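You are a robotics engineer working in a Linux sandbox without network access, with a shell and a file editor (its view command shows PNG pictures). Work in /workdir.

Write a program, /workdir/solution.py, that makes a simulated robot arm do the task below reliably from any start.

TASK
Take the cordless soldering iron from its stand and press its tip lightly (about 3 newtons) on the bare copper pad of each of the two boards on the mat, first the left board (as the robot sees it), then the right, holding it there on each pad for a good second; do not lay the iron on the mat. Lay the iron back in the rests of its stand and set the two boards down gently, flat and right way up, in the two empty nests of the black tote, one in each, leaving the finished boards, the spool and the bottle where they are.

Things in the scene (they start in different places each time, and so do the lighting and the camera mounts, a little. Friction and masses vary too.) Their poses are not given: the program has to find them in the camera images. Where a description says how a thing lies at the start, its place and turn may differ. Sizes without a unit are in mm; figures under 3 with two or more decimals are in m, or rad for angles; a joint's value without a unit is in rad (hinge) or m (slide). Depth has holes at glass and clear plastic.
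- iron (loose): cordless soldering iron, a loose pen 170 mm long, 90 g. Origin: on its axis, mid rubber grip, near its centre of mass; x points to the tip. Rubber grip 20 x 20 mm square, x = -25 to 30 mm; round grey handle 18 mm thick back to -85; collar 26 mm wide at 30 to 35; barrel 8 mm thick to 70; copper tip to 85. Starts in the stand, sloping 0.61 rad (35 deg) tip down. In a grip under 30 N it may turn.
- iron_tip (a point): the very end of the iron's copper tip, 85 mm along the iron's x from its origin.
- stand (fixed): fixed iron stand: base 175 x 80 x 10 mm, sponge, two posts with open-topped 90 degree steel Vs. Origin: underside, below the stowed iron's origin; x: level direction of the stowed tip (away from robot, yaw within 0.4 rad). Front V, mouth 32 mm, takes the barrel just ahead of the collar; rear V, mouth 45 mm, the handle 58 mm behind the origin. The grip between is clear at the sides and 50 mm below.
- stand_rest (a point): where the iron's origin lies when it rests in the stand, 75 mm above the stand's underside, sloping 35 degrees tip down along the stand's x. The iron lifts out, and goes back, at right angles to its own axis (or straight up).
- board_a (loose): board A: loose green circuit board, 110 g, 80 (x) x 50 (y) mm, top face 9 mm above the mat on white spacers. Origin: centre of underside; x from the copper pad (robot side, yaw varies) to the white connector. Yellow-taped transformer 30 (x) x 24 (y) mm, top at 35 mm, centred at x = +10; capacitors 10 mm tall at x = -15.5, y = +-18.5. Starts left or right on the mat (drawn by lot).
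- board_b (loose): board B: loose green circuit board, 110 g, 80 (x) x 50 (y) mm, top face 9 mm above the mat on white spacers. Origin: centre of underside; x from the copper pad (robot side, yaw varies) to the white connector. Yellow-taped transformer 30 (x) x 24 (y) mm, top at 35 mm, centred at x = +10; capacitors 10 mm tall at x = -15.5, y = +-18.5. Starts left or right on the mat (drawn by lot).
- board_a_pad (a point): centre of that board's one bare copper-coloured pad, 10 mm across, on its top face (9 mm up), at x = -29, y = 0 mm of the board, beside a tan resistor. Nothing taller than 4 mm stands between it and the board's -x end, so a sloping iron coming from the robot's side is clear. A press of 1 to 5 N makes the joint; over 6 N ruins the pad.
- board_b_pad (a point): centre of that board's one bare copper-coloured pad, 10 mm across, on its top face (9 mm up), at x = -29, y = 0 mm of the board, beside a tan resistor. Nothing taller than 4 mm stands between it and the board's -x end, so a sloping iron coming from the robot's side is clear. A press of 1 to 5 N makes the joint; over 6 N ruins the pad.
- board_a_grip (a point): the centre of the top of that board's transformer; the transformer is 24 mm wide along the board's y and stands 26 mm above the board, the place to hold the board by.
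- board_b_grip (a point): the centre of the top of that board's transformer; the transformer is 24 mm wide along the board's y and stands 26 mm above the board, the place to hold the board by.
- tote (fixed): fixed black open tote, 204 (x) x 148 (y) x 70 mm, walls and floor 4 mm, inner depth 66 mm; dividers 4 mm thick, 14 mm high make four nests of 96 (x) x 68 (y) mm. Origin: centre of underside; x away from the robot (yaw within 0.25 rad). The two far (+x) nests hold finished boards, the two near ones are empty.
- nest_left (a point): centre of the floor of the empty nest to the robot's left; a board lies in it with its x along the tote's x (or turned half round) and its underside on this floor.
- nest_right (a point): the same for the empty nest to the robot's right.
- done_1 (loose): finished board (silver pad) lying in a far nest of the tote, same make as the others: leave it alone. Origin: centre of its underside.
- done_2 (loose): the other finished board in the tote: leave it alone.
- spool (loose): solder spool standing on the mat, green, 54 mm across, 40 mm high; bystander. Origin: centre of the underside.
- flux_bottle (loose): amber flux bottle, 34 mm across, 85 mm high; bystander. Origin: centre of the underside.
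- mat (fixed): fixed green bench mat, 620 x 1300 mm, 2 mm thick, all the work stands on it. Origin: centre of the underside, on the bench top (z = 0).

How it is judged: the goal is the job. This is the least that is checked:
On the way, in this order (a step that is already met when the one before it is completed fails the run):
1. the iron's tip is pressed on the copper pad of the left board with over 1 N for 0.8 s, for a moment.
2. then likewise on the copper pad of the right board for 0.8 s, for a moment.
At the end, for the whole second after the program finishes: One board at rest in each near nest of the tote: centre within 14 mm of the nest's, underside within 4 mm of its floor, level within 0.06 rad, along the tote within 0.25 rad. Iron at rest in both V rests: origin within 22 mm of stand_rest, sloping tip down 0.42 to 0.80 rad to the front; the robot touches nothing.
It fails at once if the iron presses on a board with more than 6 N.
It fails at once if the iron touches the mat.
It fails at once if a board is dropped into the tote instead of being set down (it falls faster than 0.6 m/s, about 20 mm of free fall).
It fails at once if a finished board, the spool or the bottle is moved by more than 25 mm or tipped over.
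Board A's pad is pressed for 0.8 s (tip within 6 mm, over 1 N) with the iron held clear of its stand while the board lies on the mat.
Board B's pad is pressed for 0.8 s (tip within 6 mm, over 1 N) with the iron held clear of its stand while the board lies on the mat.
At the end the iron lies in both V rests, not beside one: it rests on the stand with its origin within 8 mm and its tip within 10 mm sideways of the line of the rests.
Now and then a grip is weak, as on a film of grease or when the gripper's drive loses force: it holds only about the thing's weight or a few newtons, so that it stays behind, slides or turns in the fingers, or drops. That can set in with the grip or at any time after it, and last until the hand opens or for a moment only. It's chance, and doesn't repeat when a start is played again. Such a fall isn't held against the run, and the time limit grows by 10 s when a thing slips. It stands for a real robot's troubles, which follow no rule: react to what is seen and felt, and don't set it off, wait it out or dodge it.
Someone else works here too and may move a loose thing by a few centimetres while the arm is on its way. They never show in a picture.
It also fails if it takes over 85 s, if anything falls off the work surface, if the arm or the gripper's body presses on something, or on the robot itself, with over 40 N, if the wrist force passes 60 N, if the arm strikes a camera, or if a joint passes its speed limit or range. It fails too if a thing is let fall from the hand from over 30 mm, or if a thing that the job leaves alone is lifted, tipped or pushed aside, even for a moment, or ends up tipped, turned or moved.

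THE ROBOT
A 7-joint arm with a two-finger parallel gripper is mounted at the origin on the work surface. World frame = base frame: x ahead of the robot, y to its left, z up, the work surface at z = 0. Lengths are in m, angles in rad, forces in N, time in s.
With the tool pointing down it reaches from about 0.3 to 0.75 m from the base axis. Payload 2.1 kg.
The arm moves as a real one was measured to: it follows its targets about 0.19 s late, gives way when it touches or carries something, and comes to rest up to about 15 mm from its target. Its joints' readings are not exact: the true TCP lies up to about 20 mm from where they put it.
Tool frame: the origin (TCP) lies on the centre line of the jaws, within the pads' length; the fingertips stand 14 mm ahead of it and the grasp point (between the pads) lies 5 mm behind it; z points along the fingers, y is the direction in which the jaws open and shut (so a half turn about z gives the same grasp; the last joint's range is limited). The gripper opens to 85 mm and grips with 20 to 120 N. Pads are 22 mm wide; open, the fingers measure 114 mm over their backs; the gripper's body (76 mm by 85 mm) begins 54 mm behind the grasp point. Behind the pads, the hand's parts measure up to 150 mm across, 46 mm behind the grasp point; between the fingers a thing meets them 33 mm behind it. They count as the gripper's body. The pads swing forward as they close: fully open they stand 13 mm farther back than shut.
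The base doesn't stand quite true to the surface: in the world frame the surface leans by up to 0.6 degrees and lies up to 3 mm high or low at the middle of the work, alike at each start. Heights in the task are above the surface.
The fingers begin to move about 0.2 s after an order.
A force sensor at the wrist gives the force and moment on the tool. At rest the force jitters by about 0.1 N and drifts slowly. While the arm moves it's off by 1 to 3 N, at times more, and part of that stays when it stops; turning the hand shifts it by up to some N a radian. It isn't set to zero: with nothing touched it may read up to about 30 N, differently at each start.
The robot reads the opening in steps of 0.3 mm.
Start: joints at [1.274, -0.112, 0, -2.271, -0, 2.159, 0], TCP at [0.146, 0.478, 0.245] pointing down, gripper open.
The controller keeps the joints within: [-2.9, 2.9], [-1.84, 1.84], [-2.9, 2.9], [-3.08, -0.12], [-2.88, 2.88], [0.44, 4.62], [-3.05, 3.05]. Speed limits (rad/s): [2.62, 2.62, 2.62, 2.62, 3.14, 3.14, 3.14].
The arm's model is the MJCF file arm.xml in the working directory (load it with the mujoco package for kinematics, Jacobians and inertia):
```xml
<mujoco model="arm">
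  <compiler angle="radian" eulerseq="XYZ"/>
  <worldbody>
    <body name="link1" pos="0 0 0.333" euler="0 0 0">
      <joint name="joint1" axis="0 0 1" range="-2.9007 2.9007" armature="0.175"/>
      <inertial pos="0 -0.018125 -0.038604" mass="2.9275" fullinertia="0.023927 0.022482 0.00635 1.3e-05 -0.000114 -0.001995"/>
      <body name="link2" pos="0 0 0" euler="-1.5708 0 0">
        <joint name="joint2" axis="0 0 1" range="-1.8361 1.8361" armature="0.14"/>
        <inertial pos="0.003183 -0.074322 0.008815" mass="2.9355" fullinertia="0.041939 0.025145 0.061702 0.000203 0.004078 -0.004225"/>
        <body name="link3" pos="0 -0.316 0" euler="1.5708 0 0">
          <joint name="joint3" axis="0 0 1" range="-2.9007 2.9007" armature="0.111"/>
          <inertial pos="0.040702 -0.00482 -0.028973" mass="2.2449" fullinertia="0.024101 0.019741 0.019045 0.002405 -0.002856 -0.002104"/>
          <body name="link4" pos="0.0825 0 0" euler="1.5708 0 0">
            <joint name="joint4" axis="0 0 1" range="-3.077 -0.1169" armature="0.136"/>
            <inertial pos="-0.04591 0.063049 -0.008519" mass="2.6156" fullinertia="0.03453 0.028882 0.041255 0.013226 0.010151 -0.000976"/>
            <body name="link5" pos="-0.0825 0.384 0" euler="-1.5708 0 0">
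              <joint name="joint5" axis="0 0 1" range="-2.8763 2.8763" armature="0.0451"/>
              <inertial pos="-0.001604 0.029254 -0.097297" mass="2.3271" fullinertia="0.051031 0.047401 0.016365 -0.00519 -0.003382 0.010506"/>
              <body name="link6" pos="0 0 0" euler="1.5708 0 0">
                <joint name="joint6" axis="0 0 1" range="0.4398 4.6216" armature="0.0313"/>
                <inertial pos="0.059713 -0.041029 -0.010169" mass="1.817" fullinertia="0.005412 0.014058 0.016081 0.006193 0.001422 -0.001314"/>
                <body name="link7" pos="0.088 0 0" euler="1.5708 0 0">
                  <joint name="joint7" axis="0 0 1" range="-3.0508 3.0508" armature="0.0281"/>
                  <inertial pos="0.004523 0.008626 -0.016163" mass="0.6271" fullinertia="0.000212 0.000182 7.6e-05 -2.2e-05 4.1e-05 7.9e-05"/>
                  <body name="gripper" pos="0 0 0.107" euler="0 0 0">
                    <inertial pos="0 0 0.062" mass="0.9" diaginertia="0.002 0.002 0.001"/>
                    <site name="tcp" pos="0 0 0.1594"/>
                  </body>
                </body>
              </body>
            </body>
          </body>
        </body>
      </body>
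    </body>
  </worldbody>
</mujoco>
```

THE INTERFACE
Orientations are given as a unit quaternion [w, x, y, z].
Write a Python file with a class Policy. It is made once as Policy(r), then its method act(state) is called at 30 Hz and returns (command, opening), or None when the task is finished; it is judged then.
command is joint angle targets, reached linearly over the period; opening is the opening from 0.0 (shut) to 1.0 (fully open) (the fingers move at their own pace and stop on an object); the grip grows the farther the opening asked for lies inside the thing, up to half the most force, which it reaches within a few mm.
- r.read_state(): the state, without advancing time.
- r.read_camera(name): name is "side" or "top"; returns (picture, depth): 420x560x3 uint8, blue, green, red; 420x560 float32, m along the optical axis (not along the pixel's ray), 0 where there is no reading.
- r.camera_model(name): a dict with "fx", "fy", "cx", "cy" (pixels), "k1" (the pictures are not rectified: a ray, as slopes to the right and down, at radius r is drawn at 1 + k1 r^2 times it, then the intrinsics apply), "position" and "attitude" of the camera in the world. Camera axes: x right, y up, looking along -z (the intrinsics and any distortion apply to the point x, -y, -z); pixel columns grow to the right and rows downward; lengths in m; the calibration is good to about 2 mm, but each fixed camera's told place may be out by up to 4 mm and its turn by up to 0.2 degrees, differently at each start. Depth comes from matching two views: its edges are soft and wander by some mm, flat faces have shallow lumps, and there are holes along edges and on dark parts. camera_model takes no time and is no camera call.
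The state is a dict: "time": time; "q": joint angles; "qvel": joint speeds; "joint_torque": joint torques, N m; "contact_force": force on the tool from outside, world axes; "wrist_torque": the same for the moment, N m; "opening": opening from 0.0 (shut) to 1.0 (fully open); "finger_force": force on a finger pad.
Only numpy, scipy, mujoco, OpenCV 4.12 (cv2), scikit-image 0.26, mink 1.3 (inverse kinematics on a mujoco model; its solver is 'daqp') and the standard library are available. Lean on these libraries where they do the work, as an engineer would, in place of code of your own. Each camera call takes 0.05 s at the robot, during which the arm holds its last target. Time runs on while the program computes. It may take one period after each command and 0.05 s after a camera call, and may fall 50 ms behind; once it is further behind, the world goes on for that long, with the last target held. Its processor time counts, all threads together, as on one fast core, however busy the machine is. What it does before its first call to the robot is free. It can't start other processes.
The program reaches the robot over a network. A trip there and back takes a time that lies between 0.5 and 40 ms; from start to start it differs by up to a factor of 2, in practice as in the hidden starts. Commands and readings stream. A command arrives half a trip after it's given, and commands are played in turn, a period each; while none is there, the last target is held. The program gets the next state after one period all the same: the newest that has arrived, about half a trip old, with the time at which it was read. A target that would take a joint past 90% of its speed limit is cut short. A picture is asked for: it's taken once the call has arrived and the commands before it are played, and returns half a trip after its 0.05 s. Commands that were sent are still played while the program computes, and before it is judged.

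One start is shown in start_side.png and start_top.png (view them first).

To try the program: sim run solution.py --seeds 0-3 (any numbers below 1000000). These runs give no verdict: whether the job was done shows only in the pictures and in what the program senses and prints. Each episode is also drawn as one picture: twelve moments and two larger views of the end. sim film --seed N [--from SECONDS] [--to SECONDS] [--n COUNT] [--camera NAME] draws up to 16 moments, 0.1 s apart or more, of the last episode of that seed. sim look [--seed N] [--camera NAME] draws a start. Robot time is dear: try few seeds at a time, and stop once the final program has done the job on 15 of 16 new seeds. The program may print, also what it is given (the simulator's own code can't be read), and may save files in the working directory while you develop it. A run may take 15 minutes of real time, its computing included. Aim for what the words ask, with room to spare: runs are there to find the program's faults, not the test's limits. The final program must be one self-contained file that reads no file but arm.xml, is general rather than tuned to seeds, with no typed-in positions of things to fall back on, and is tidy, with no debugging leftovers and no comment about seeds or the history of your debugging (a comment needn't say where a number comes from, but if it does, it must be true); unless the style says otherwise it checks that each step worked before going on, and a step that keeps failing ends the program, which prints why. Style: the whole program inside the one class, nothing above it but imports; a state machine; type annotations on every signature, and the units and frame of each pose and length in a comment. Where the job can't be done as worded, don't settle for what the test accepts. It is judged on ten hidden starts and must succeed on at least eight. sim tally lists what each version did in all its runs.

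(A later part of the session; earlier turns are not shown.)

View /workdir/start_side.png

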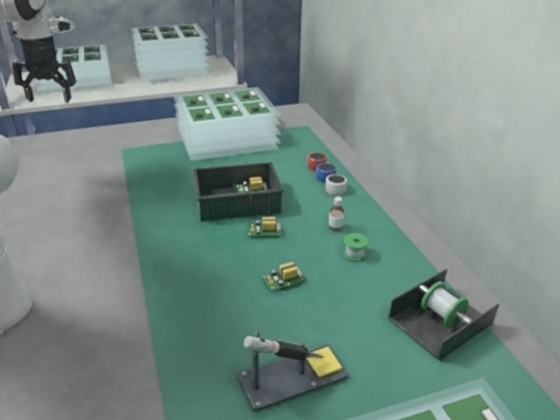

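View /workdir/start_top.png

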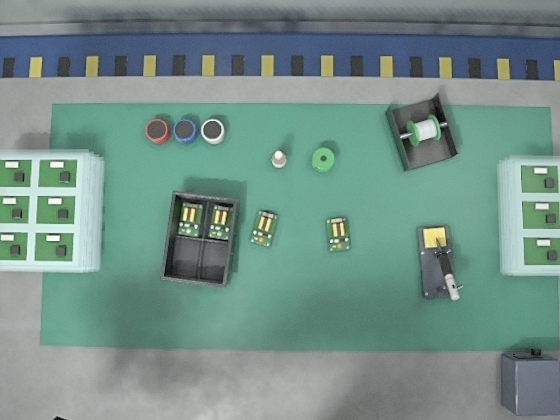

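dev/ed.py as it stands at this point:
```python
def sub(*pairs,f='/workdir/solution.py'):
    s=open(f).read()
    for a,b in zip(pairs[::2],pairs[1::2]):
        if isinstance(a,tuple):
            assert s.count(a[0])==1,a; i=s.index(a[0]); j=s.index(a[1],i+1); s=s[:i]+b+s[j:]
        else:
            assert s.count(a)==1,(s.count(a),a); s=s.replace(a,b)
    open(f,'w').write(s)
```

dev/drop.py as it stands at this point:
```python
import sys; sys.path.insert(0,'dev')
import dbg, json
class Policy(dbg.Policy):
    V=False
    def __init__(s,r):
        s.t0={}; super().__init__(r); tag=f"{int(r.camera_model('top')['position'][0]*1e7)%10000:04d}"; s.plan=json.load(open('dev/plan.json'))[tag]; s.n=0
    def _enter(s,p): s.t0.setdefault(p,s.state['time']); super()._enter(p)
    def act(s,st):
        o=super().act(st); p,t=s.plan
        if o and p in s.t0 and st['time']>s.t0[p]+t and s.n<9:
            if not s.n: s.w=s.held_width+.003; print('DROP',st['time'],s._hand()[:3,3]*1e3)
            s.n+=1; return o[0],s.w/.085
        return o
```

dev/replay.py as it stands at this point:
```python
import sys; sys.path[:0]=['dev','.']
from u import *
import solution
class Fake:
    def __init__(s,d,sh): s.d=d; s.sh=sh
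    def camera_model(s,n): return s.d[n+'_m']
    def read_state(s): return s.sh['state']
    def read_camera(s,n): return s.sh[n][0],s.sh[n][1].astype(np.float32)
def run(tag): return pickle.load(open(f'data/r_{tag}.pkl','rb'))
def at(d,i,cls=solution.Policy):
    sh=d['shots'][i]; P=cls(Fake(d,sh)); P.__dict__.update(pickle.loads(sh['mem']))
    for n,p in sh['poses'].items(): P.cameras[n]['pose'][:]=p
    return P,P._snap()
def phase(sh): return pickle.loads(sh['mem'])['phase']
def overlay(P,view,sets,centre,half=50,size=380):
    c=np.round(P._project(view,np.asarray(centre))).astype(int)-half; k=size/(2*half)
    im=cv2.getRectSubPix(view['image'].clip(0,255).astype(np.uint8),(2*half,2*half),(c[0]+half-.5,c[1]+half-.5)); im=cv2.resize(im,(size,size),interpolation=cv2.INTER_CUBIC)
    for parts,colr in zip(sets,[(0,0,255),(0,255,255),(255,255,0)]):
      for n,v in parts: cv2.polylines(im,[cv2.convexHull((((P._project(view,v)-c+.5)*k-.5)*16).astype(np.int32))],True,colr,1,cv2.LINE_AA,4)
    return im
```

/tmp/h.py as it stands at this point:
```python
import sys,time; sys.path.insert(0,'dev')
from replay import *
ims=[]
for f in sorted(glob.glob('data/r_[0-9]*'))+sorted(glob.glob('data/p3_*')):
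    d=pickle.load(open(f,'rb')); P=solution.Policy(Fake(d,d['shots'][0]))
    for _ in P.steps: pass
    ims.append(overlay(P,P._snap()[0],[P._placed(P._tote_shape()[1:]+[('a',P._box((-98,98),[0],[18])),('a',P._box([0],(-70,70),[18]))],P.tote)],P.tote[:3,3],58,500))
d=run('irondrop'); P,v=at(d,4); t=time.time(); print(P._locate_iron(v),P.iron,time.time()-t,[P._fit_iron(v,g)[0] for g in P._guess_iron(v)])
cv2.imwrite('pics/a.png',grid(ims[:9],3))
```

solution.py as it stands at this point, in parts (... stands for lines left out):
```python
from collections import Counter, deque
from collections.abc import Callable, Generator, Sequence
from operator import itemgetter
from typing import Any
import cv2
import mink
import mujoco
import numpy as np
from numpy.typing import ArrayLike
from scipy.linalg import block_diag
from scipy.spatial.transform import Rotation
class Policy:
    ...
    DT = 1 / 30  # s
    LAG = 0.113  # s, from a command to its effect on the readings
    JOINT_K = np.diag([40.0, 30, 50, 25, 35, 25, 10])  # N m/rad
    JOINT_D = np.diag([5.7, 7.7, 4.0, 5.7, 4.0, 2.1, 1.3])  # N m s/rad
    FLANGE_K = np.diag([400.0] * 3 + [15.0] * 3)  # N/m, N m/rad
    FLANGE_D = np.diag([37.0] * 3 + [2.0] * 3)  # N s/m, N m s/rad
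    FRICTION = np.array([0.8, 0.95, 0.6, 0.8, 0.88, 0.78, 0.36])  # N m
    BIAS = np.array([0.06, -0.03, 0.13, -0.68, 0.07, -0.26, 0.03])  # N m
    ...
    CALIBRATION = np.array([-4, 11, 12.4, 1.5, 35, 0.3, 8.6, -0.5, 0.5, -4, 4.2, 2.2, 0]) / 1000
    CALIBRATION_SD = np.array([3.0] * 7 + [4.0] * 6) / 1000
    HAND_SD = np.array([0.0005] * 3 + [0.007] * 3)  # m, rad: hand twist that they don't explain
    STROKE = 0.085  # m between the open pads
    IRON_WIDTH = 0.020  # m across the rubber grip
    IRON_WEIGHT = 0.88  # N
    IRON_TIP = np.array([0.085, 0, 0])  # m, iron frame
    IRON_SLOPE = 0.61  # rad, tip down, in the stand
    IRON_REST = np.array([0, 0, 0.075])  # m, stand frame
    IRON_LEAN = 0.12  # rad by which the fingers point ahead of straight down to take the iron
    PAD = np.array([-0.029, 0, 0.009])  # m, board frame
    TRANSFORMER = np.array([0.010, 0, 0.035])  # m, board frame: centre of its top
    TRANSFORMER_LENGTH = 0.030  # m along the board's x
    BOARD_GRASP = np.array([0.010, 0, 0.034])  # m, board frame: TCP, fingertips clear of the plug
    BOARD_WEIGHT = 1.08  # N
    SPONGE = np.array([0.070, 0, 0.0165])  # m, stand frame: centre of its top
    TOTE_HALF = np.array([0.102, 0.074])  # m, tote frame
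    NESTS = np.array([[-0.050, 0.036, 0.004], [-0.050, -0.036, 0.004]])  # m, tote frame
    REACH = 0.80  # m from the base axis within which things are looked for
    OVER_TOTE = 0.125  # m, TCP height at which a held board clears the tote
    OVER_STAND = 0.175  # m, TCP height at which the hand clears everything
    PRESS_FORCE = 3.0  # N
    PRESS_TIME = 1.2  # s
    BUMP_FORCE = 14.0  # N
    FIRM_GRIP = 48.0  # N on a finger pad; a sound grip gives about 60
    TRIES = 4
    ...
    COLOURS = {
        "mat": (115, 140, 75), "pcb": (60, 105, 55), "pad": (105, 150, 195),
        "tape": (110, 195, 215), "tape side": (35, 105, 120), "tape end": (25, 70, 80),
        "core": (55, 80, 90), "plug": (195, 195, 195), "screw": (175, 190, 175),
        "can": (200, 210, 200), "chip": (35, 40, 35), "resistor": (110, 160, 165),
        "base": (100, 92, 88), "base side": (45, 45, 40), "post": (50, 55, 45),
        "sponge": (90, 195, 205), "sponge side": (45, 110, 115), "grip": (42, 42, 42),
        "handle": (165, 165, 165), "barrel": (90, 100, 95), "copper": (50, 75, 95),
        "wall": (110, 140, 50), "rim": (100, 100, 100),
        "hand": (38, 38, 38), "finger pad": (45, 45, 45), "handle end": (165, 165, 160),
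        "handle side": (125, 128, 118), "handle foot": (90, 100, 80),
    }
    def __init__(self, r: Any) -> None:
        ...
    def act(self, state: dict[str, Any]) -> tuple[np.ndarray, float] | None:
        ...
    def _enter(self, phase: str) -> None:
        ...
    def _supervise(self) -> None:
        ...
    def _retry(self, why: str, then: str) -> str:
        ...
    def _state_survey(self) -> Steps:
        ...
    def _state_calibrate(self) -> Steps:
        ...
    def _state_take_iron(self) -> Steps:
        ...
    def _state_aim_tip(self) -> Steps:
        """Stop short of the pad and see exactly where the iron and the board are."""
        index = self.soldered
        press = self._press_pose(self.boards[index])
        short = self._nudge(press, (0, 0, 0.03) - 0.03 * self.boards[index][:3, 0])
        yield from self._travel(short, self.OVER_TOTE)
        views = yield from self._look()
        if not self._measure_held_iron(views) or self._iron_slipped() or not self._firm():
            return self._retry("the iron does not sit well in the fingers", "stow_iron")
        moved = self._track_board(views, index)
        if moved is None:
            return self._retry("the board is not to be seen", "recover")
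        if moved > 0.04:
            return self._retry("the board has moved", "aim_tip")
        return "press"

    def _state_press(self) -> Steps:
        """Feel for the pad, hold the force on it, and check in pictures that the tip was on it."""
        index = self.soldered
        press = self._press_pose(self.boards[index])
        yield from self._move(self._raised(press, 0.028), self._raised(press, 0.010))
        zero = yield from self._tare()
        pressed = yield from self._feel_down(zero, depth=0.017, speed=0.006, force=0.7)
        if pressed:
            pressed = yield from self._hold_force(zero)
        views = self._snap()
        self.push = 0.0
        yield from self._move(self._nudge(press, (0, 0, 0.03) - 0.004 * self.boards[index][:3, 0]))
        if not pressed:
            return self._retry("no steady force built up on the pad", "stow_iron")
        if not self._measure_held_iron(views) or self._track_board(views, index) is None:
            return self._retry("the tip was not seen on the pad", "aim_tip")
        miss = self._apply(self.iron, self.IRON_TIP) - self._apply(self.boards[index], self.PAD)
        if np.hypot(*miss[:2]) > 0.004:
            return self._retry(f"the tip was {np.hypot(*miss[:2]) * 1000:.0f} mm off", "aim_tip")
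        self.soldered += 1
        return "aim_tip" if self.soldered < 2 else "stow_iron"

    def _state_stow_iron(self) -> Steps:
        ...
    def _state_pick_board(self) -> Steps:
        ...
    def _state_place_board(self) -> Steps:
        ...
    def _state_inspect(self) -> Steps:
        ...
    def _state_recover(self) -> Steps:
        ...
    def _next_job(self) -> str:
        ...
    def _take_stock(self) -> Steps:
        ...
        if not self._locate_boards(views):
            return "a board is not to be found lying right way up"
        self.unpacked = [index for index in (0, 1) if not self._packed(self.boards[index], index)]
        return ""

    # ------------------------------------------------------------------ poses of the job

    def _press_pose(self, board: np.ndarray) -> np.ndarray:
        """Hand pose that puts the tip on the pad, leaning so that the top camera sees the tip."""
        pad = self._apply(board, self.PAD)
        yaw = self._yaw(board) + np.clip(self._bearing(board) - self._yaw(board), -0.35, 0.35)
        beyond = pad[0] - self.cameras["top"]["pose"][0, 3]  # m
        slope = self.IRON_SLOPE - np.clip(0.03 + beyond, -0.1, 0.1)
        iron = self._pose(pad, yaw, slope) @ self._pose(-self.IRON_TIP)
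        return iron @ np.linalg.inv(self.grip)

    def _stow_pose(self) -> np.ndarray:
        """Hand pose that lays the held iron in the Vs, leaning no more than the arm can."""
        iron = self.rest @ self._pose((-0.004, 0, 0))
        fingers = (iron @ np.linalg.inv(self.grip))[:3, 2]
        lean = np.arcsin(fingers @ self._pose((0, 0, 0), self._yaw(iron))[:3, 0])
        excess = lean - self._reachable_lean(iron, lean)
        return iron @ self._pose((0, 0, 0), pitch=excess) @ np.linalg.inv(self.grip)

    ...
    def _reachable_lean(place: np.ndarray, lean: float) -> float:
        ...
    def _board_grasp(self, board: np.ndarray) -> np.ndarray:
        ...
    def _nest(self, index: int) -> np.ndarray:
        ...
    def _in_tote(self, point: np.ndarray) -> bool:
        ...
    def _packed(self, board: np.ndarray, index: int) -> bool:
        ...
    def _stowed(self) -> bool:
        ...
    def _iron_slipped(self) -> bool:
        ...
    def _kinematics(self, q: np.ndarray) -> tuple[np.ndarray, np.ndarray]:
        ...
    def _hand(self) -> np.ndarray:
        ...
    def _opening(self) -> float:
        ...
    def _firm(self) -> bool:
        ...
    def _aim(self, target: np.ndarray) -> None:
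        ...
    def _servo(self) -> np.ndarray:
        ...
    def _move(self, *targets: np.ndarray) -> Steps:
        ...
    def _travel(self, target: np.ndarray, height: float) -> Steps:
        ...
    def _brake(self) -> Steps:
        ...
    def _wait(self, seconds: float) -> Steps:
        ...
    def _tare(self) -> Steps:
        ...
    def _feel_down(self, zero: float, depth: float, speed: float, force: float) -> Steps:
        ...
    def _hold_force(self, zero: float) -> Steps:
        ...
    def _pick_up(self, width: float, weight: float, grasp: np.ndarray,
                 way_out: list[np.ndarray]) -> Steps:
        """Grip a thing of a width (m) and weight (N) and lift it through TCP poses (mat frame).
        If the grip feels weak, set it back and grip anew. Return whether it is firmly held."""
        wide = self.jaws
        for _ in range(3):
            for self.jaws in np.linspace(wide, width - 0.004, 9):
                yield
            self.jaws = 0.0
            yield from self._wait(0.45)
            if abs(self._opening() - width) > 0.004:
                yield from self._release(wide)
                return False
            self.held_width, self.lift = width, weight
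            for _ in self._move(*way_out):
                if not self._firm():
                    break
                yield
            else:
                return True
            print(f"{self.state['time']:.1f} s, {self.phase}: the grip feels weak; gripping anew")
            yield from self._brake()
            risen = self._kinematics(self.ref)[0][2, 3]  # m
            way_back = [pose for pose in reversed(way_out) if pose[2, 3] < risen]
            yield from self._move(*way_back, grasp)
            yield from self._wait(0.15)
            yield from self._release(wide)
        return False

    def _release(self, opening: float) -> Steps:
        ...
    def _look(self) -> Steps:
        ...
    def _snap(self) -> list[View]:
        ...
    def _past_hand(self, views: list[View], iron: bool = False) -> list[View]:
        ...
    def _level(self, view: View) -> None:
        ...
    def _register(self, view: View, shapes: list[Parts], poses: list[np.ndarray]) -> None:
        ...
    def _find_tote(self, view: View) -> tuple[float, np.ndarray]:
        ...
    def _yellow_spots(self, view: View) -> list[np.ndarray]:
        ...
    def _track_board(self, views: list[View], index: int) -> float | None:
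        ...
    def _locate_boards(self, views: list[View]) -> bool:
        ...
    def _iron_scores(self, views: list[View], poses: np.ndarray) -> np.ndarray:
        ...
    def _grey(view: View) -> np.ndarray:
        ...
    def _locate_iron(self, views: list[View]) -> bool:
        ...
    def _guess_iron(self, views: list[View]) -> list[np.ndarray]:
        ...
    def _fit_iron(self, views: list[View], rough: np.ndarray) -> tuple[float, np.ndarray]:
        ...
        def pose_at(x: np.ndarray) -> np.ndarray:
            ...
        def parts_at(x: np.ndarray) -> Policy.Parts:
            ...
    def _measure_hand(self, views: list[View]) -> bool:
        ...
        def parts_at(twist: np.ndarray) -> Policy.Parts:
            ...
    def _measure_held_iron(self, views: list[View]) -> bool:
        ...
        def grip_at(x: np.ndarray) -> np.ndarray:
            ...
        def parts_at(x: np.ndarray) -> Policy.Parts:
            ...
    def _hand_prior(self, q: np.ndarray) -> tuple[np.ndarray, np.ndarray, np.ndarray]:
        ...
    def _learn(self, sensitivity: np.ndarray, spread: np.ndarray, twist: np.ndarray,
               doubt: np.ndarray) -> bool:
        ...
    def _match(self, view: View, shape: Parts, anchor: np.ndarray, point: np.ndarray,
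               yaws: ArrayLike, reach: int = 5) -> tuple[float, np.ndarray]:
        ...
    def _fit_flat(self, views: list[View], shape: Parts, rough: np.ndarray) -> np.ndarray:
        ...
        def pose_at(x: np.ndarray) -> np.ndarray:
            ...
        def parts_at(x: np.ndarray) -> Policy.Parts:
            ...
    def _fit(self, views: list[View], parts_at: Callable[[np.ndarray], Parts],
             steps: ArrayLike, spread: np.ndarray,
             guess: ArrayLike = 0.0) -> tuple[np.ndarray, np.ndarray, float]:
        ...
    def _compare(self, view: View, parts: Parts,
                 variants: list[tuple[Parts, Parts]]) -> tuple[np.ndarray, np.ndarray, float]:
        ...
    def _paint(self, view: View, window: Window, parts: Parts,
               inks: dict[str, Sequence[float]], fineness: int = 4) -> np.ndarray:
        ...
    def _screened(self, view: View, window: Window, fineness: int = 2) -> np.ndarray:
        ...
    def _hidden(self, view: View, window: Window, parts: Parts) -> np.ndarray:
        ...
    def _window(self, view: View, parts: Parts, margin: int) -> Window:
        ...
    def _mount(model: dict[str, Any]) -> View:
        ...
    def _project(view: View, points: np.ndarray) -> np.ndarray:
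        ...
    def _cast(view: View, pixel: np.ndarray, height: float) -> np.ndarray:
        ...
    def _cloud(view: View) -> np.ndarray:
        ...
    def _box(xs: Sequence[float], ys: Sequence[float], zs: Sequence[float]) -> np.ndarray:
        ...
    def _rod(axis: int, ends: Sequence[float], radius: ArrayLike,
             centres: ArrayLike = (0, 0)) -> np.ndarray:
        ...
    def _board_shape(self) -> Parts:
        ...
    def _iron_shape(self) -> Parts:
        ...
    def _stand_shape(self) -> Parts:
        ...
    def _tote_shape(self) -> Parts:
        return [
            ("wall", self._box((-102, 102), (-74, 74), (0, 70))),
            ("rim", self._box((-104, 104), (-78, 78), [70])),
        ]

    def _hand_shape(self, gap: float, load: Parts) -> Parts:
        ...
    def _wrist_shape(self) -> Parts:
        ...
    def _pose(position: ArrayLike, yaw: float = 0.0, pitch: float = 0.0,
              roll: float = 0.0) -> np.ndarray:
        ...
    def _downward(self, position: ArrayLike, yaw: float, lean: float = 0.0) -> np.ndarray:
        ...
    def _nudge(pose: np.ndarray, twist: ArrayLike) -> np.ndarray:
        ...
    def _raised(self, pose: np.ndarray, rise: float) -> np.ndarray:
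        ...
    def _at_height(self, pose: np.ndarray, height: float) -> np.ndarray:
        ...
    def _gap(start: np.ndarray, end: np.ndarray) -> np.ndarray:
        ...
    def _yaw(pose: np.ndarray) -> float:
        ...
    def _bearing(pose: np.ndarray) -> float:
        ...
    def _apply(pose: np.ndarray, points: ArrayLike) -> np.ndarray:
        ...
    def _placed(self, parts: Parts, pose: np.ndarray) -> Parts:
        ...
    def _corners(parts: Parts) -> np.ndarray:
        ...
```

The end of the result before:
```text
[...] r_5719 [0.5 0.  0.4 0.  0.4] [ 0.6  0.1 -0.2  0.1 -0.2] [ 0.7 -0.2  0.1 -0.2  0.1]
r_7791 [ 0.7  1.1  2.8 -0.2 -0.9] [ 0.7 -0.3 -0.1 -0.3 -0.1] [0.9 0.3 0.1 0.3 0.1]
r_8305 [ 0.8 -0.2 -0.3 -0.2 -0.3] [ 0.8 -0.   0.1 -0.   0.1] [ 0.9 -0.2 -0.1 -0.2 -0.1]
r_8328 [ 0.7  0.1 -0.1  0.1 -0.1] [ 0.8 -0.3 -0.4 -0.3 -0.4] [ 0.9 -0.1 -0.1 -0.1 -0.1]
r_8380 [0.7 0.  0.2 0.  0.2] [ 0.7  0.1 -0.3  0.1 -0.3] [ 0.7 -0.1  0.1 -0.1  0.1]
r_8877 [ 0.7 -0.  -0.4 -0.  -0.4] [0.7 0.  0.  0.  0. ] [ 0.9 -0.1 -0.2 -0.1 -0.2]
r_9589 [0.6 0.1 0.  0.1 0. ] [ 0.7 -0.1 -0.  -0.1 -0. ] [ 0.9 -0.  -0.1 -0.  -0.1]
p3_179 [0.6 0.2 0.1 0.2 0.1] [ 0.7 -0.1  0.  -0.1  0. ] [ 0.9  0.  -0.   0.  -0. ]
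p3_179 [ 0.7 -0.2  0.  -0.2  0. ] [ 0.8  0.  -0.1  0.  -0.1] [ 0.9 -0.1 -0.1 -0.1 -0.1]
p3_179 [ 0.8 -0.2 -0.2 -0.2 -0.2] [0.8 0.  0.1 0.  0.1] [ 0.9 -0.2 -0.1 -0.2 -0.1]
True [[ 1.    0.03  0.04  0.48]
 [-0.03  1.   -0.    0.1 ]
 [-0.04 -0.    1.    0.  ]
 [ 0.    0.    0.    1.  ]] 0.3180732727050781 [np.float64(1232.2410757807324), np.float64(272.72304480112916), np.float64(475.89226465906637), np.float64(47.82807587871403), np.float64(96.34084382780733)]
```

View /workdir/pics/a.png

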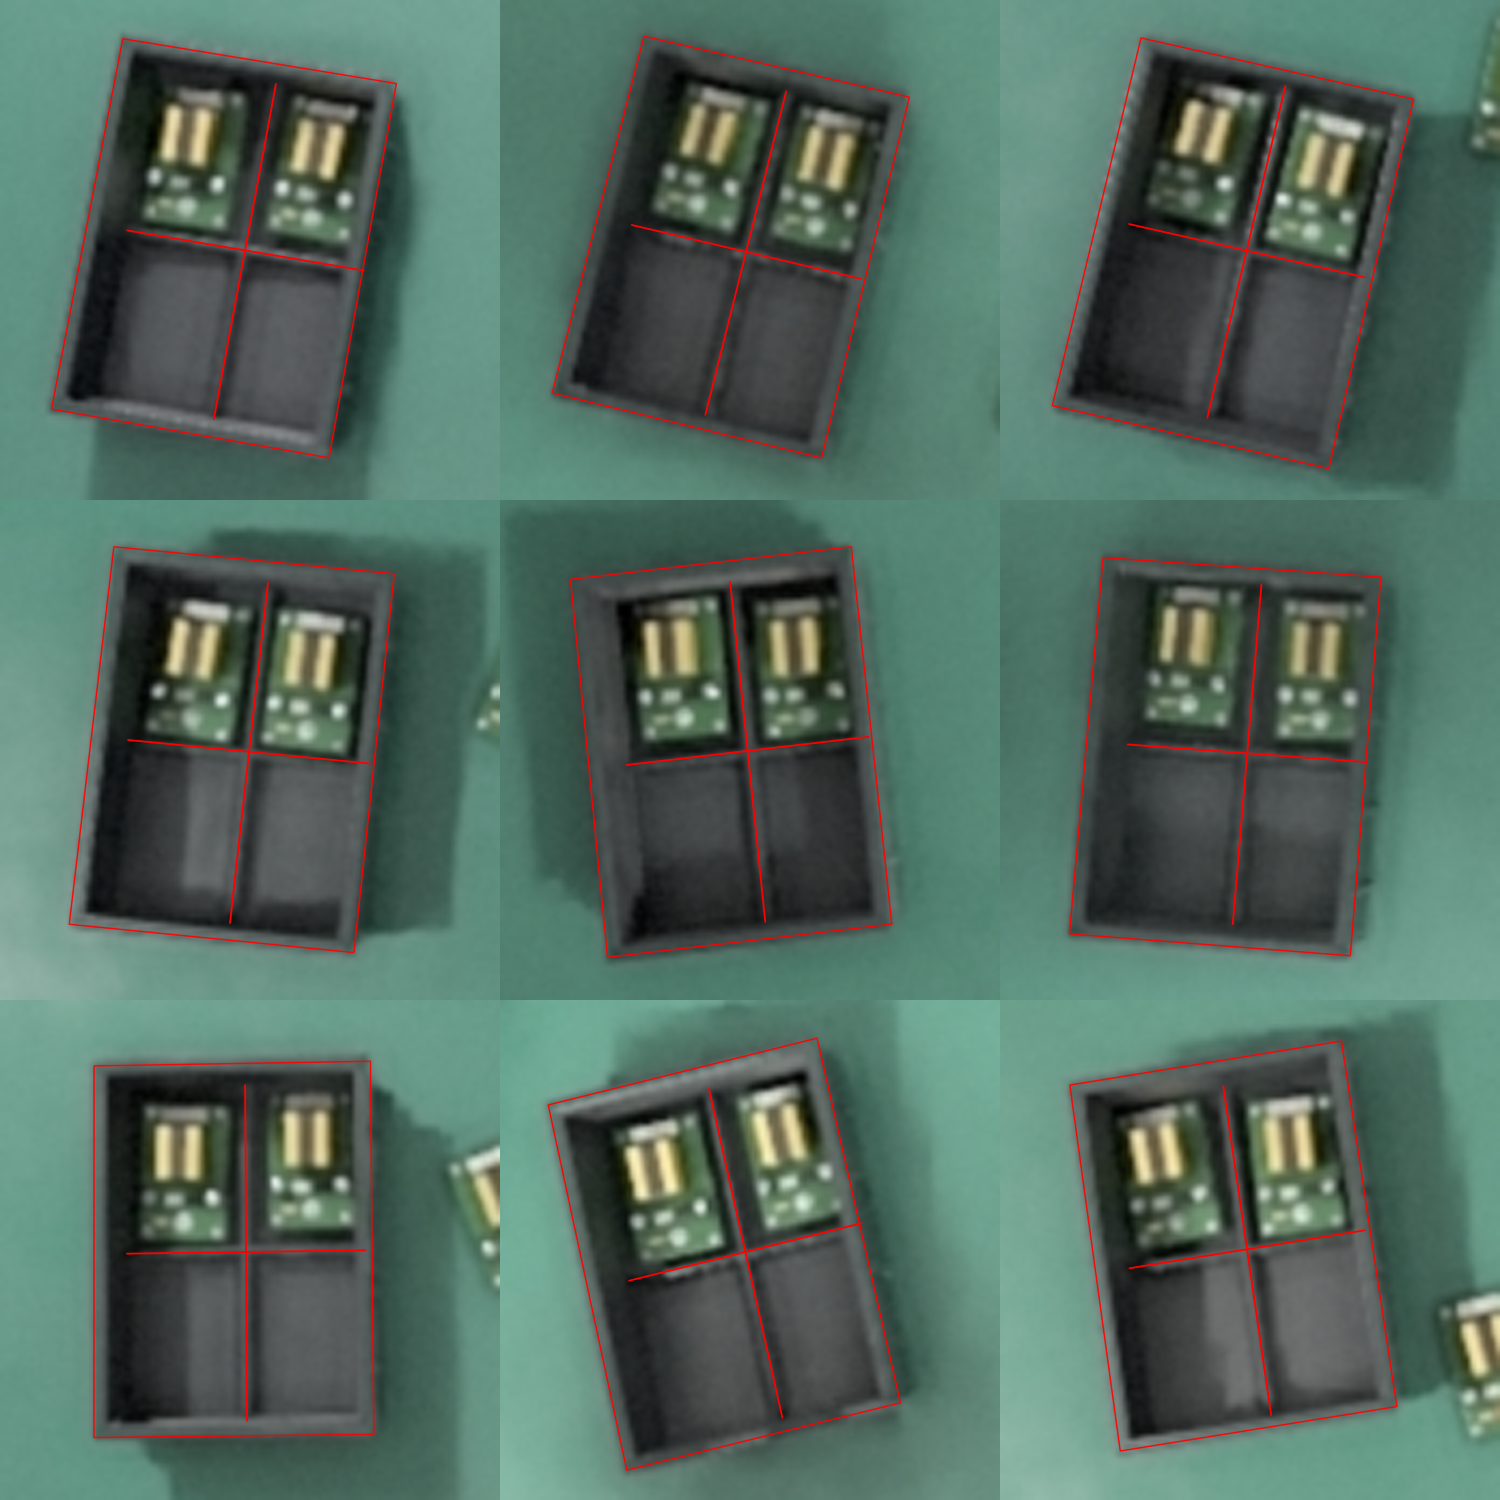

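```bash
cd /workdir; python - <<'E'
import sys; sys.path.insert(0,'dev')
from ed import sub
sub("(-104, 104)","(-106, 106)",
('''            for _ in self._move(*way_out):''','''            print(f"{self.state['time']:.1f} s, {self.phase}: the grip feels'''),'''            rising = self._move(*way_out)
            while self._firm():
                if next(rising, "arrived"):
                    return True
                yield
''',
('        """Hand pose that puts the tip on the pad',"    def _stow_pose"),'''        """Hand pose that puts the tip on the pad. It keeps clear of the board's neighbours and,
        as far as that allows, heads away from the base and shows the tip to the top camera."""
        board = self.boards[index]
        pad = self._apply(board, self.PAD)
        beyond = pad[0] - self.cameras["top"]["pose"][0, 3]  # m
        easy_slope = self.IRON_SLOPE - np.clip(0.03 + beyond, -0.1, 0.1)
        load = self._placed(self.iron_parts, self.grip)
        corners = self._corners(self._hand_shape(self.IRON_WIDTH, load))  # m, tool frame
        obstacles = [  # pose of a box's foot; its half length, half width and height (m)
            (self.tote, (0.106, 0.078, 0.070)),
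            (self.stand @ self._pose((-0.015, 0, 0)), (0.050, 0.025, 0.125)),
            (self.boards[1 - index] @ self._pose((0.010, 0, 0)), (0.020, 0.017, 0.035)),
        ]
        options = []
        for yaw in self._yaw(board) + np.linspace(-0.5, 0.5, 11):
            for slope in (easy_slope, self.IRON_SLOPE + 0.1):
                iron = self._pose(pad, yaw, slope) @ self._pose(-self.IRON_TIP)
                hand = iron @ np.linalg.inv(self.grip)
                room = 0.015  # m: more clearance than this earns nothing
                for foot, size in obstacles:
                    outside = abs(self._apply(np.linalg.inv(foot) @ hand, corners)) - size
                    room = min(room, outside.max(1).min())
                cost = abs(yaw - self._bearing(board)) + 2 * (slope - easy_slope) - 100 * room
                options.append((cost, hand))
        return min(options, key=itemgetter(0))[1]

''',
"def _press_pose(self, board: np.ndarray)","def _press_pose(self, index: int)")
s=open('solution.py').read().replace("_press_pose(self.boards[index])","_press_pose(index)"); open('solution.py','w').write(s)
E
echo '{"5719":["aim_tip",0.6],"7791":["press",0.0],"8328":["place_board",0.75],"1425":["stow_iron",1.3]}' > dev/plan.json; sim run dev/drop.py --seeds 2,5,6,7
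```

```text
seed 2: stopped at 17.97 s: the arm or the gripper's body pressed on something with over 40 N (gripper body on stand_c6) (17.97 s, 1.42 s of it while the program computed)
  peaks (forces smoothed over 0.04 s; joint_speed as a share of its limit): {'wrist_N': 30.41, 'joint_speed': 0.62}; upsets: ['board_a was moved 19 mm at 5.7 s']
  printed:
    DROP 8.475 [ 544.8 -177.8  175. ]
    9.1 s, aim_tip (0 soldered, 0 packed): the load slipped out of the hand; retrying
      iron vs rest True [ -44.6  246.9 -114.4  -46.9 -680.1  170.2]
      boards True [0.78, 0.78] [ 138.1 -204.7   -4.     6.6] [ 211.2 -278.2   -4.   283. ]
seed 5: ran (76.09 s, 3.16 s of it while the program computed)
  peaks (forces smoothed over 0.04 s; joint_speed as a share of its limit): {'wrist_N': 5.07, 'joint_speed': 0.64}
  printed:
    DROP 10.6333 [471.7  96.   76.2]
    10.9 s, press (0 soldered, 0 packed): the grip went weak; retrying
    11.2 s, aim_tip (0 soldered, 0 packed): the load slipped out of the hand; retrying
      iron vs rest True [  35.3  312.6  -58.4   10.1 -583.3  -30.5]
      boards True [0.78, 0.83] [  94.1 -210.2   -4.  -332.1] [  15.4 -255.2   -4.   441.2]
      iron vs rest True [ 1.7  1.5 -0.6 -0.2 25.4 18.2]
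      MISS [-0.6 -0.3 -1.1] ok=True max 3.1 last-s mean 2.9 t>1N 1.5
      MISS [ 0.   0.1 -0.5] ok=True max 3.1 last-s mean 2.9 t>1N 1.6
      iron vs rest True [-1.2 -1.8  1.2 -0.2 21.1 14.3]
    56.0 s, pick_board: the grip feels weak; gripping anew
      iron vs rest True [ 0.2 -0.5  0.2  0.   8.6 -5.7]
      boards True [0.6, 0.68] [-1.2 -1.9 -0.  -1.8] [-0.7 -3.  -0.  -3.3]
    both pads pressed, the iron stowed, both boards packed
    survey@0.0 calibrate@0.3 take_iron@3.9 aim_tip@8.0 press@10.2 aim_tip@10.9 recover@11.2 take_iron@13.8 stow_iron@19.1 take_iron@25.2 aim_tip@28.9 press@31.2 aim_tip@37.0 press@39.2 stow_iron@44.8 pick_board@51.1 place_board@58.3 pick_board@63.1 place_board@67.4 inspect@72.4 done@74.3
    tag 7791
seed 6: ran (58.12 s, 2.69 s of it while the program computed)
  peaks (forces smoothed over 0.04 s; joint_speed as a share of its limit): {'wrist_N': 5.29, 'joint_speed': 0.75}
  printed:
    12.9 s, press (0 soldered, 0 packed): the grip went weak; retrying
      MISS [ 0.7  0.2 -1.1] ok=True max 3.0 last-s mean 2.8 t>1N 1.9
      MISS [-0.3  0.1 -1.6] ok=True max 3.2 last-s mean 3.0 t>1N 1.6
      iron vs rest True [-1.3 -0.7  0.6 -0.1 18.8  8.7]
    DROP 41.1583 [464.  224.  123.8]
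    41.8 s, place_board (2 soldered, 0 packed): the load slipped out of the hand; retrying
      iron vs rest True [ 0.1  0.1  0.  -0.  14.   0.2]
      boards True [0.77, 0.6] [  2.6  -7.   -0.  -39.9] [  86.3 -295.9   -4.   301.9]
      iron vs rest True [ 0.1  0.1  0.1 -0.  14.   0.5]
      boards True [0.6, 0.71] [  2.6  -7.   -0.  -41.4] [-1.1 -0.5 -0.  21. ]
    both pads pressed, the iron stowed, both boards packed
    survey@0.0 calibrate@0.3 take_iron@4.0 aim_tip@8.2 press@10.8 aim_tip@12.9 press@14.5 aim_tip@20.9 press@23.0 stow_iron@28.8 pick_board@35.2 place_board@40.4 recover@41.8 pick_board@44.7 place_board@49.4 inspect@54.5 done@56.4
    tag 8328
seed 7: ran (71.89 s, 3.23 s of it while the program computed)
  peaks (forces smoothed over 0.04 s; joint_speed as a share of its limit): {'wrist_N': 9.44, 'joint_speed': 0.72}
  printed:
      MISS [ 4.5 -0.4  2.4] ok=True max 3.0 last-s mean 2.8 t>1N 1.7
    16.0 s, press (0 soldered, 0 packed): the tip was 4 mm off; retrying
      MISS [-0.  -0.1  2.1] ok=True max 3.0 last-s mean 2.8 t>1N 1.8
      MISS [-0.3  1.   3.1] ok=True max 3.0 last-s mean 2.9 t>1N 1.6
    DROP 32.0 [ 489.3 -219.7  174.8]
    32.6 s, stow_iron (2 soldered, 0 packed): the load slipped out of the hand; retrying
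      iron vs rest True [  95.2    1.5   16.8    1.4 -155.1   24. ]
      boards True [0.86, 0.89] [  37.9 -244.9   -4.   146.9] [  99.1 -339.3   -4.   420.9]
    39.6 s, take_iron: the grip feels weak; gripping anew
      iron vs rest True [  1.    1.1  -0.7  -0.1  -6.7 -20.8]
    60.7 s, pick_board: the grip feels weak; gripping anew
      iron vs rest True [-0.2 -0.5  0.5  0.   2.  -7.4]
      boards True [0.65, 0.74] [-0.8 -0.3 -0.  12.9] [ 0.1 -1.2 -0.   0.9]
    both pads pressed, the iron stowed, both boards packed
    survey@0.0 calibrate@0.3 take_iron@3.9 aim_tip@7.9 press@10.2 aim_tip@16.0 press@18.0 aim_tip@23.3 press@25.5 stow_iron@30.7 recover@32.6 take_iron@35.3 stow_iron@42.4 pick_board@47.5 place_board@52.2 pick_board@57.1 place_board@63.0 inspect@68.2 done@70.1
    tag 1425
seed 2 drawn, picture: /workdir/pics/film_36_2.png
seed 5 drawn, picture: /workdir/pics/film_36_5.png
seed 6 drawn, picture: /workdir/pics/film_36_6.png
seed 7 drawn, picture: /workdir/pics/film_36_7.png
4 run
```

```bash
cd /workdir; sim film --seed 2 --from 16.6 --to 18 --n 12 --camera side; cat > /tmp/h.py <<'E'
import sys,time; sys.path.insert(0,'dev')
from replay import *
P,v=at(run('5719'),3); print(P.rest)
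P.iron=P.rest@P._nudge(np.eye(4),np.array([ -44.6,246.9,-114.4,-46.9,-680.1,170.2])/1e3); print(P.iron)
spot=P._apply(P.iron,(.002,0,-.003)); spot[2]=.02; g=P._downward(spot,P._yaw(P.iron),P._reachable_lean(P.iron,.7)); P.grip=np.linalg.inv(g)@P.iron
for k in range(60): P._aim(P._at_height(g,.175))
print(P._stow_pose()); P.held_width=.02
for i,_ in enumerate(P._travel(P._nudge(P._stow_pose(),0.03 * P.rest[:3, 2] + (0, 0, 0.015)),.175)):
    if i%4==0: print(P.ref,P._kinematics(P.ref)[0][:3,3]*1e3)
E
python /tmp/h.py
```

```text
picture: /workdir/pics/part_1_2.png
[[ 0.81  0.15  0.57  0.56]
 [-0.12  0.99 -0.09 -0.25]
 [-0.57  0.    0.82  0.07]
 [ 0.    0.    0.    1.  ]]
[[ 1.   -0.02 -0.07  0.49]
 [ 0.02  1.   -0.    0.01]
 [ 0.07  0.    1.    0.01]
 [ 0.    0.    0.    1.  ]]
[[ 0.85 -0.15 -0.5   0.56]
 [-0.13 -0.99  0.08 -0.25]
 [-0.51  0.   -0.86  0.09]
 [ 0.    0.    0.    1.  ]]
[ 0.02 -0.12 -0.01 -2.52 -0.04  2.55 -0.  ] [494.76   8.1  175.  ]
[ 0.02 -0.12 -0.01 -2.51 -0.04  2.55 -0.  ] [495.21   6.72 175.  ]
[ 0.01 -0.1  -0.03 -2.47 -0.03  2.5  -0.03] [499.04  -5.1  175.  ]
[-0.02 -0.03 -0.05 -2.37 -0.03  2.39 -0.07] [508.07 -33.   175.  ]
[-0.07  0.08 -0.09 -2.2  -0.02  2.22 -0.12] [521.78 -75.43 174.99]
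[-0.12  0.24 -0.12 -1.96 -0.03  2.01 -0.17] [ 538.06 -126.02  174.98]
[-0.17  0.42 -0.15 -1.69 -0.03  1.8  -0.21] [ 552.56 -175.68  174.59]
[-0.21  0.59 -0.16 -1.43 -0.04  1.61 -0.23] [ 564.01 -216.16  174.24]
[-0.25  0.75 -0.17 -1.16 -0.04  1.43 -0.25] [ 574.55 -243.05  174.64]
[-0.28  0.85 -0.15 -1.01 -0.06  1.35 -0.26] [ 579.7  -254.07  169.83]
[-0.29  0.86 -0.14 -1.02 -0.07  1.38 -0.25] [ 580.   -255.01  153.69]
[-0.3   0.87 -0.12 -1.05 -0.07  1.41 -0.24] [ 580.   -255.01  135.36]
[-0.31  0.88 -0.11 -1.06 -0.08  1.43 -0.24] [ 580.   -255.01  126.31]
```

View /workdir/pics/part_1_2.png

```bash
cd /workdir; cat > /tmp/h.py <<'E'
import sys,time; sys.path.insert(0,'dev')
from replay import *
for f in sorted(glob.glob('data/r_*')):
    L=pickle.load(open(f,'rb'))['log']; t=col(L,'time'); p=col(L,'p'); pr=col(L,'pr'); q=col(L,'q'); r=col(L,'ref')
    e=p-np.array([np.interp(t-.113-1/30,t,x) for x in pr.T]).T; i=np.linalg.norm(e,axis=1).argmax()
    print(f,e[i]*1e3,t[i],L[i]['phase'],'zerr',e[:,2].min()*1e3,'q4max',q[:,3].max().round(2),'q6',q[:,5].min().round(2),q[:,5].max().round(2),'q4min',q[:,3].min().round(2))
E
python /tmp/h.py
```

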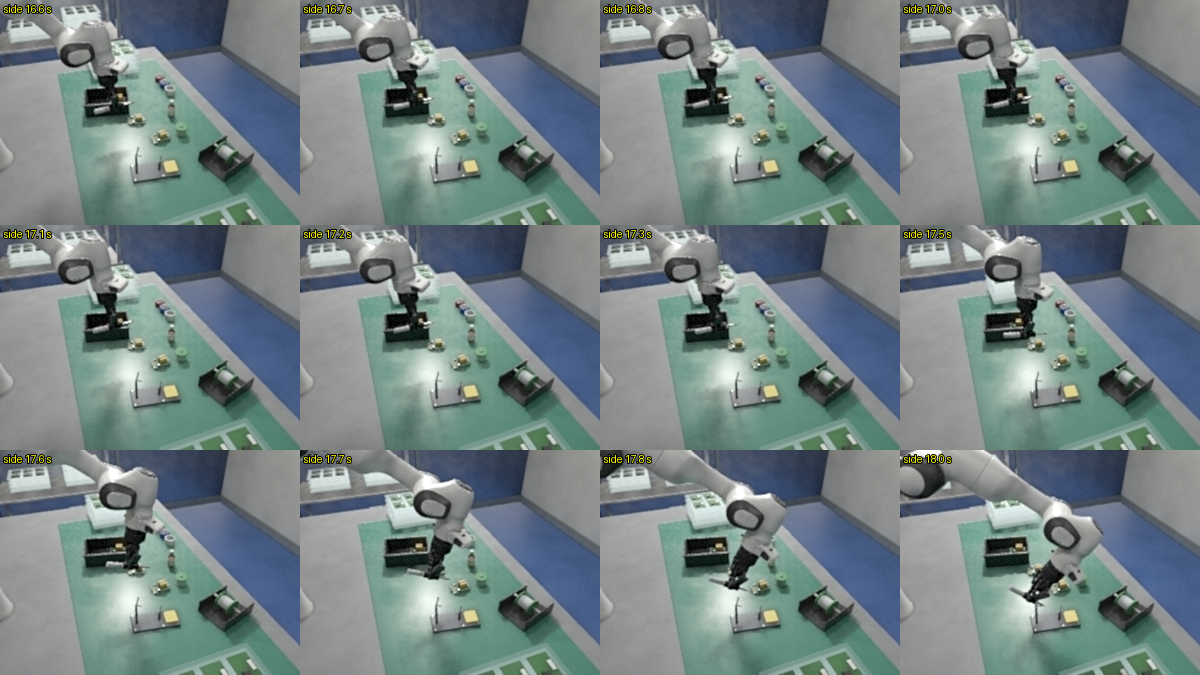

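```text
data/r_1425.pkl [  8.45 -22.68  -0.27] 57.8417 pick_board zerr -10.372418479943551 q4max -1.97 q6 2.16 2.97 q4min -2.91
data/r_5452.pkl [ 12.32 -14.81   1.89] 2.8833 calibrate zerr -9.817198586180464 q4max -1.71 q6 2.16 2.97 q4min -2.9
data/r_5719.pkl [ 11.77 -15.15   2.23] 2.1333 calibrate zerr -9.09954275007481 q4max -1.75 q6 2.16 2.98 q4min -2.92
data/r_7791.pkl [ 14.54 -18.35   1.82] 2.2 calibrate zerr -11.333344803644813 q4max -1.48 q6 1.62 2.98 q4min -2.91
data/r_8305.pkl [ 11.18 -15.44   2.65] 2.4333 calibrate zerr -8.777793513136137 q4max -2.0 q6 2.16 2.95 q4min -2.91
data/r_8328.pkl [19.64  0.41 14.15] 45.6833 pick_board zerr -8.628787853351055 q4max -1.87 q6 2.16 2.85 q4min -2.97
data/r_8380.pkl [22.55 -1.46 21.08] 36.4833 pick_board zerr -9.236961264957142 q4max -1.96 q6 2.16 2.92 q4min -2.91
data/r_8877.pkl [ 13.34 -18.94   2.4 ] 2.2 calibrate zerr -10.84181306401441 q4max -2.13 q6 2.16 2.98 q4min -2.91
data/r_9589.pkl [ 11.29 -15.39   2.57] 2.5333 calibrate zerr -9.090896123518503 q4max -1.98 q6 2.16 2.85 q4min -2.92
data/r_boarddrop.pkl [  7.04 -58.33   8.27] 32.9833 pick_board zerr -8.855875843007816 q4max -1.89 q6 2.16 2.93 q4min -2.97
data/r_irondrop.pkl [ 14.35 -18.34   1.77] 2.2 calibrate zerr -11.570980954479241 q4max -1.46 q6 1.59 3.0 q4min -2.9
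```

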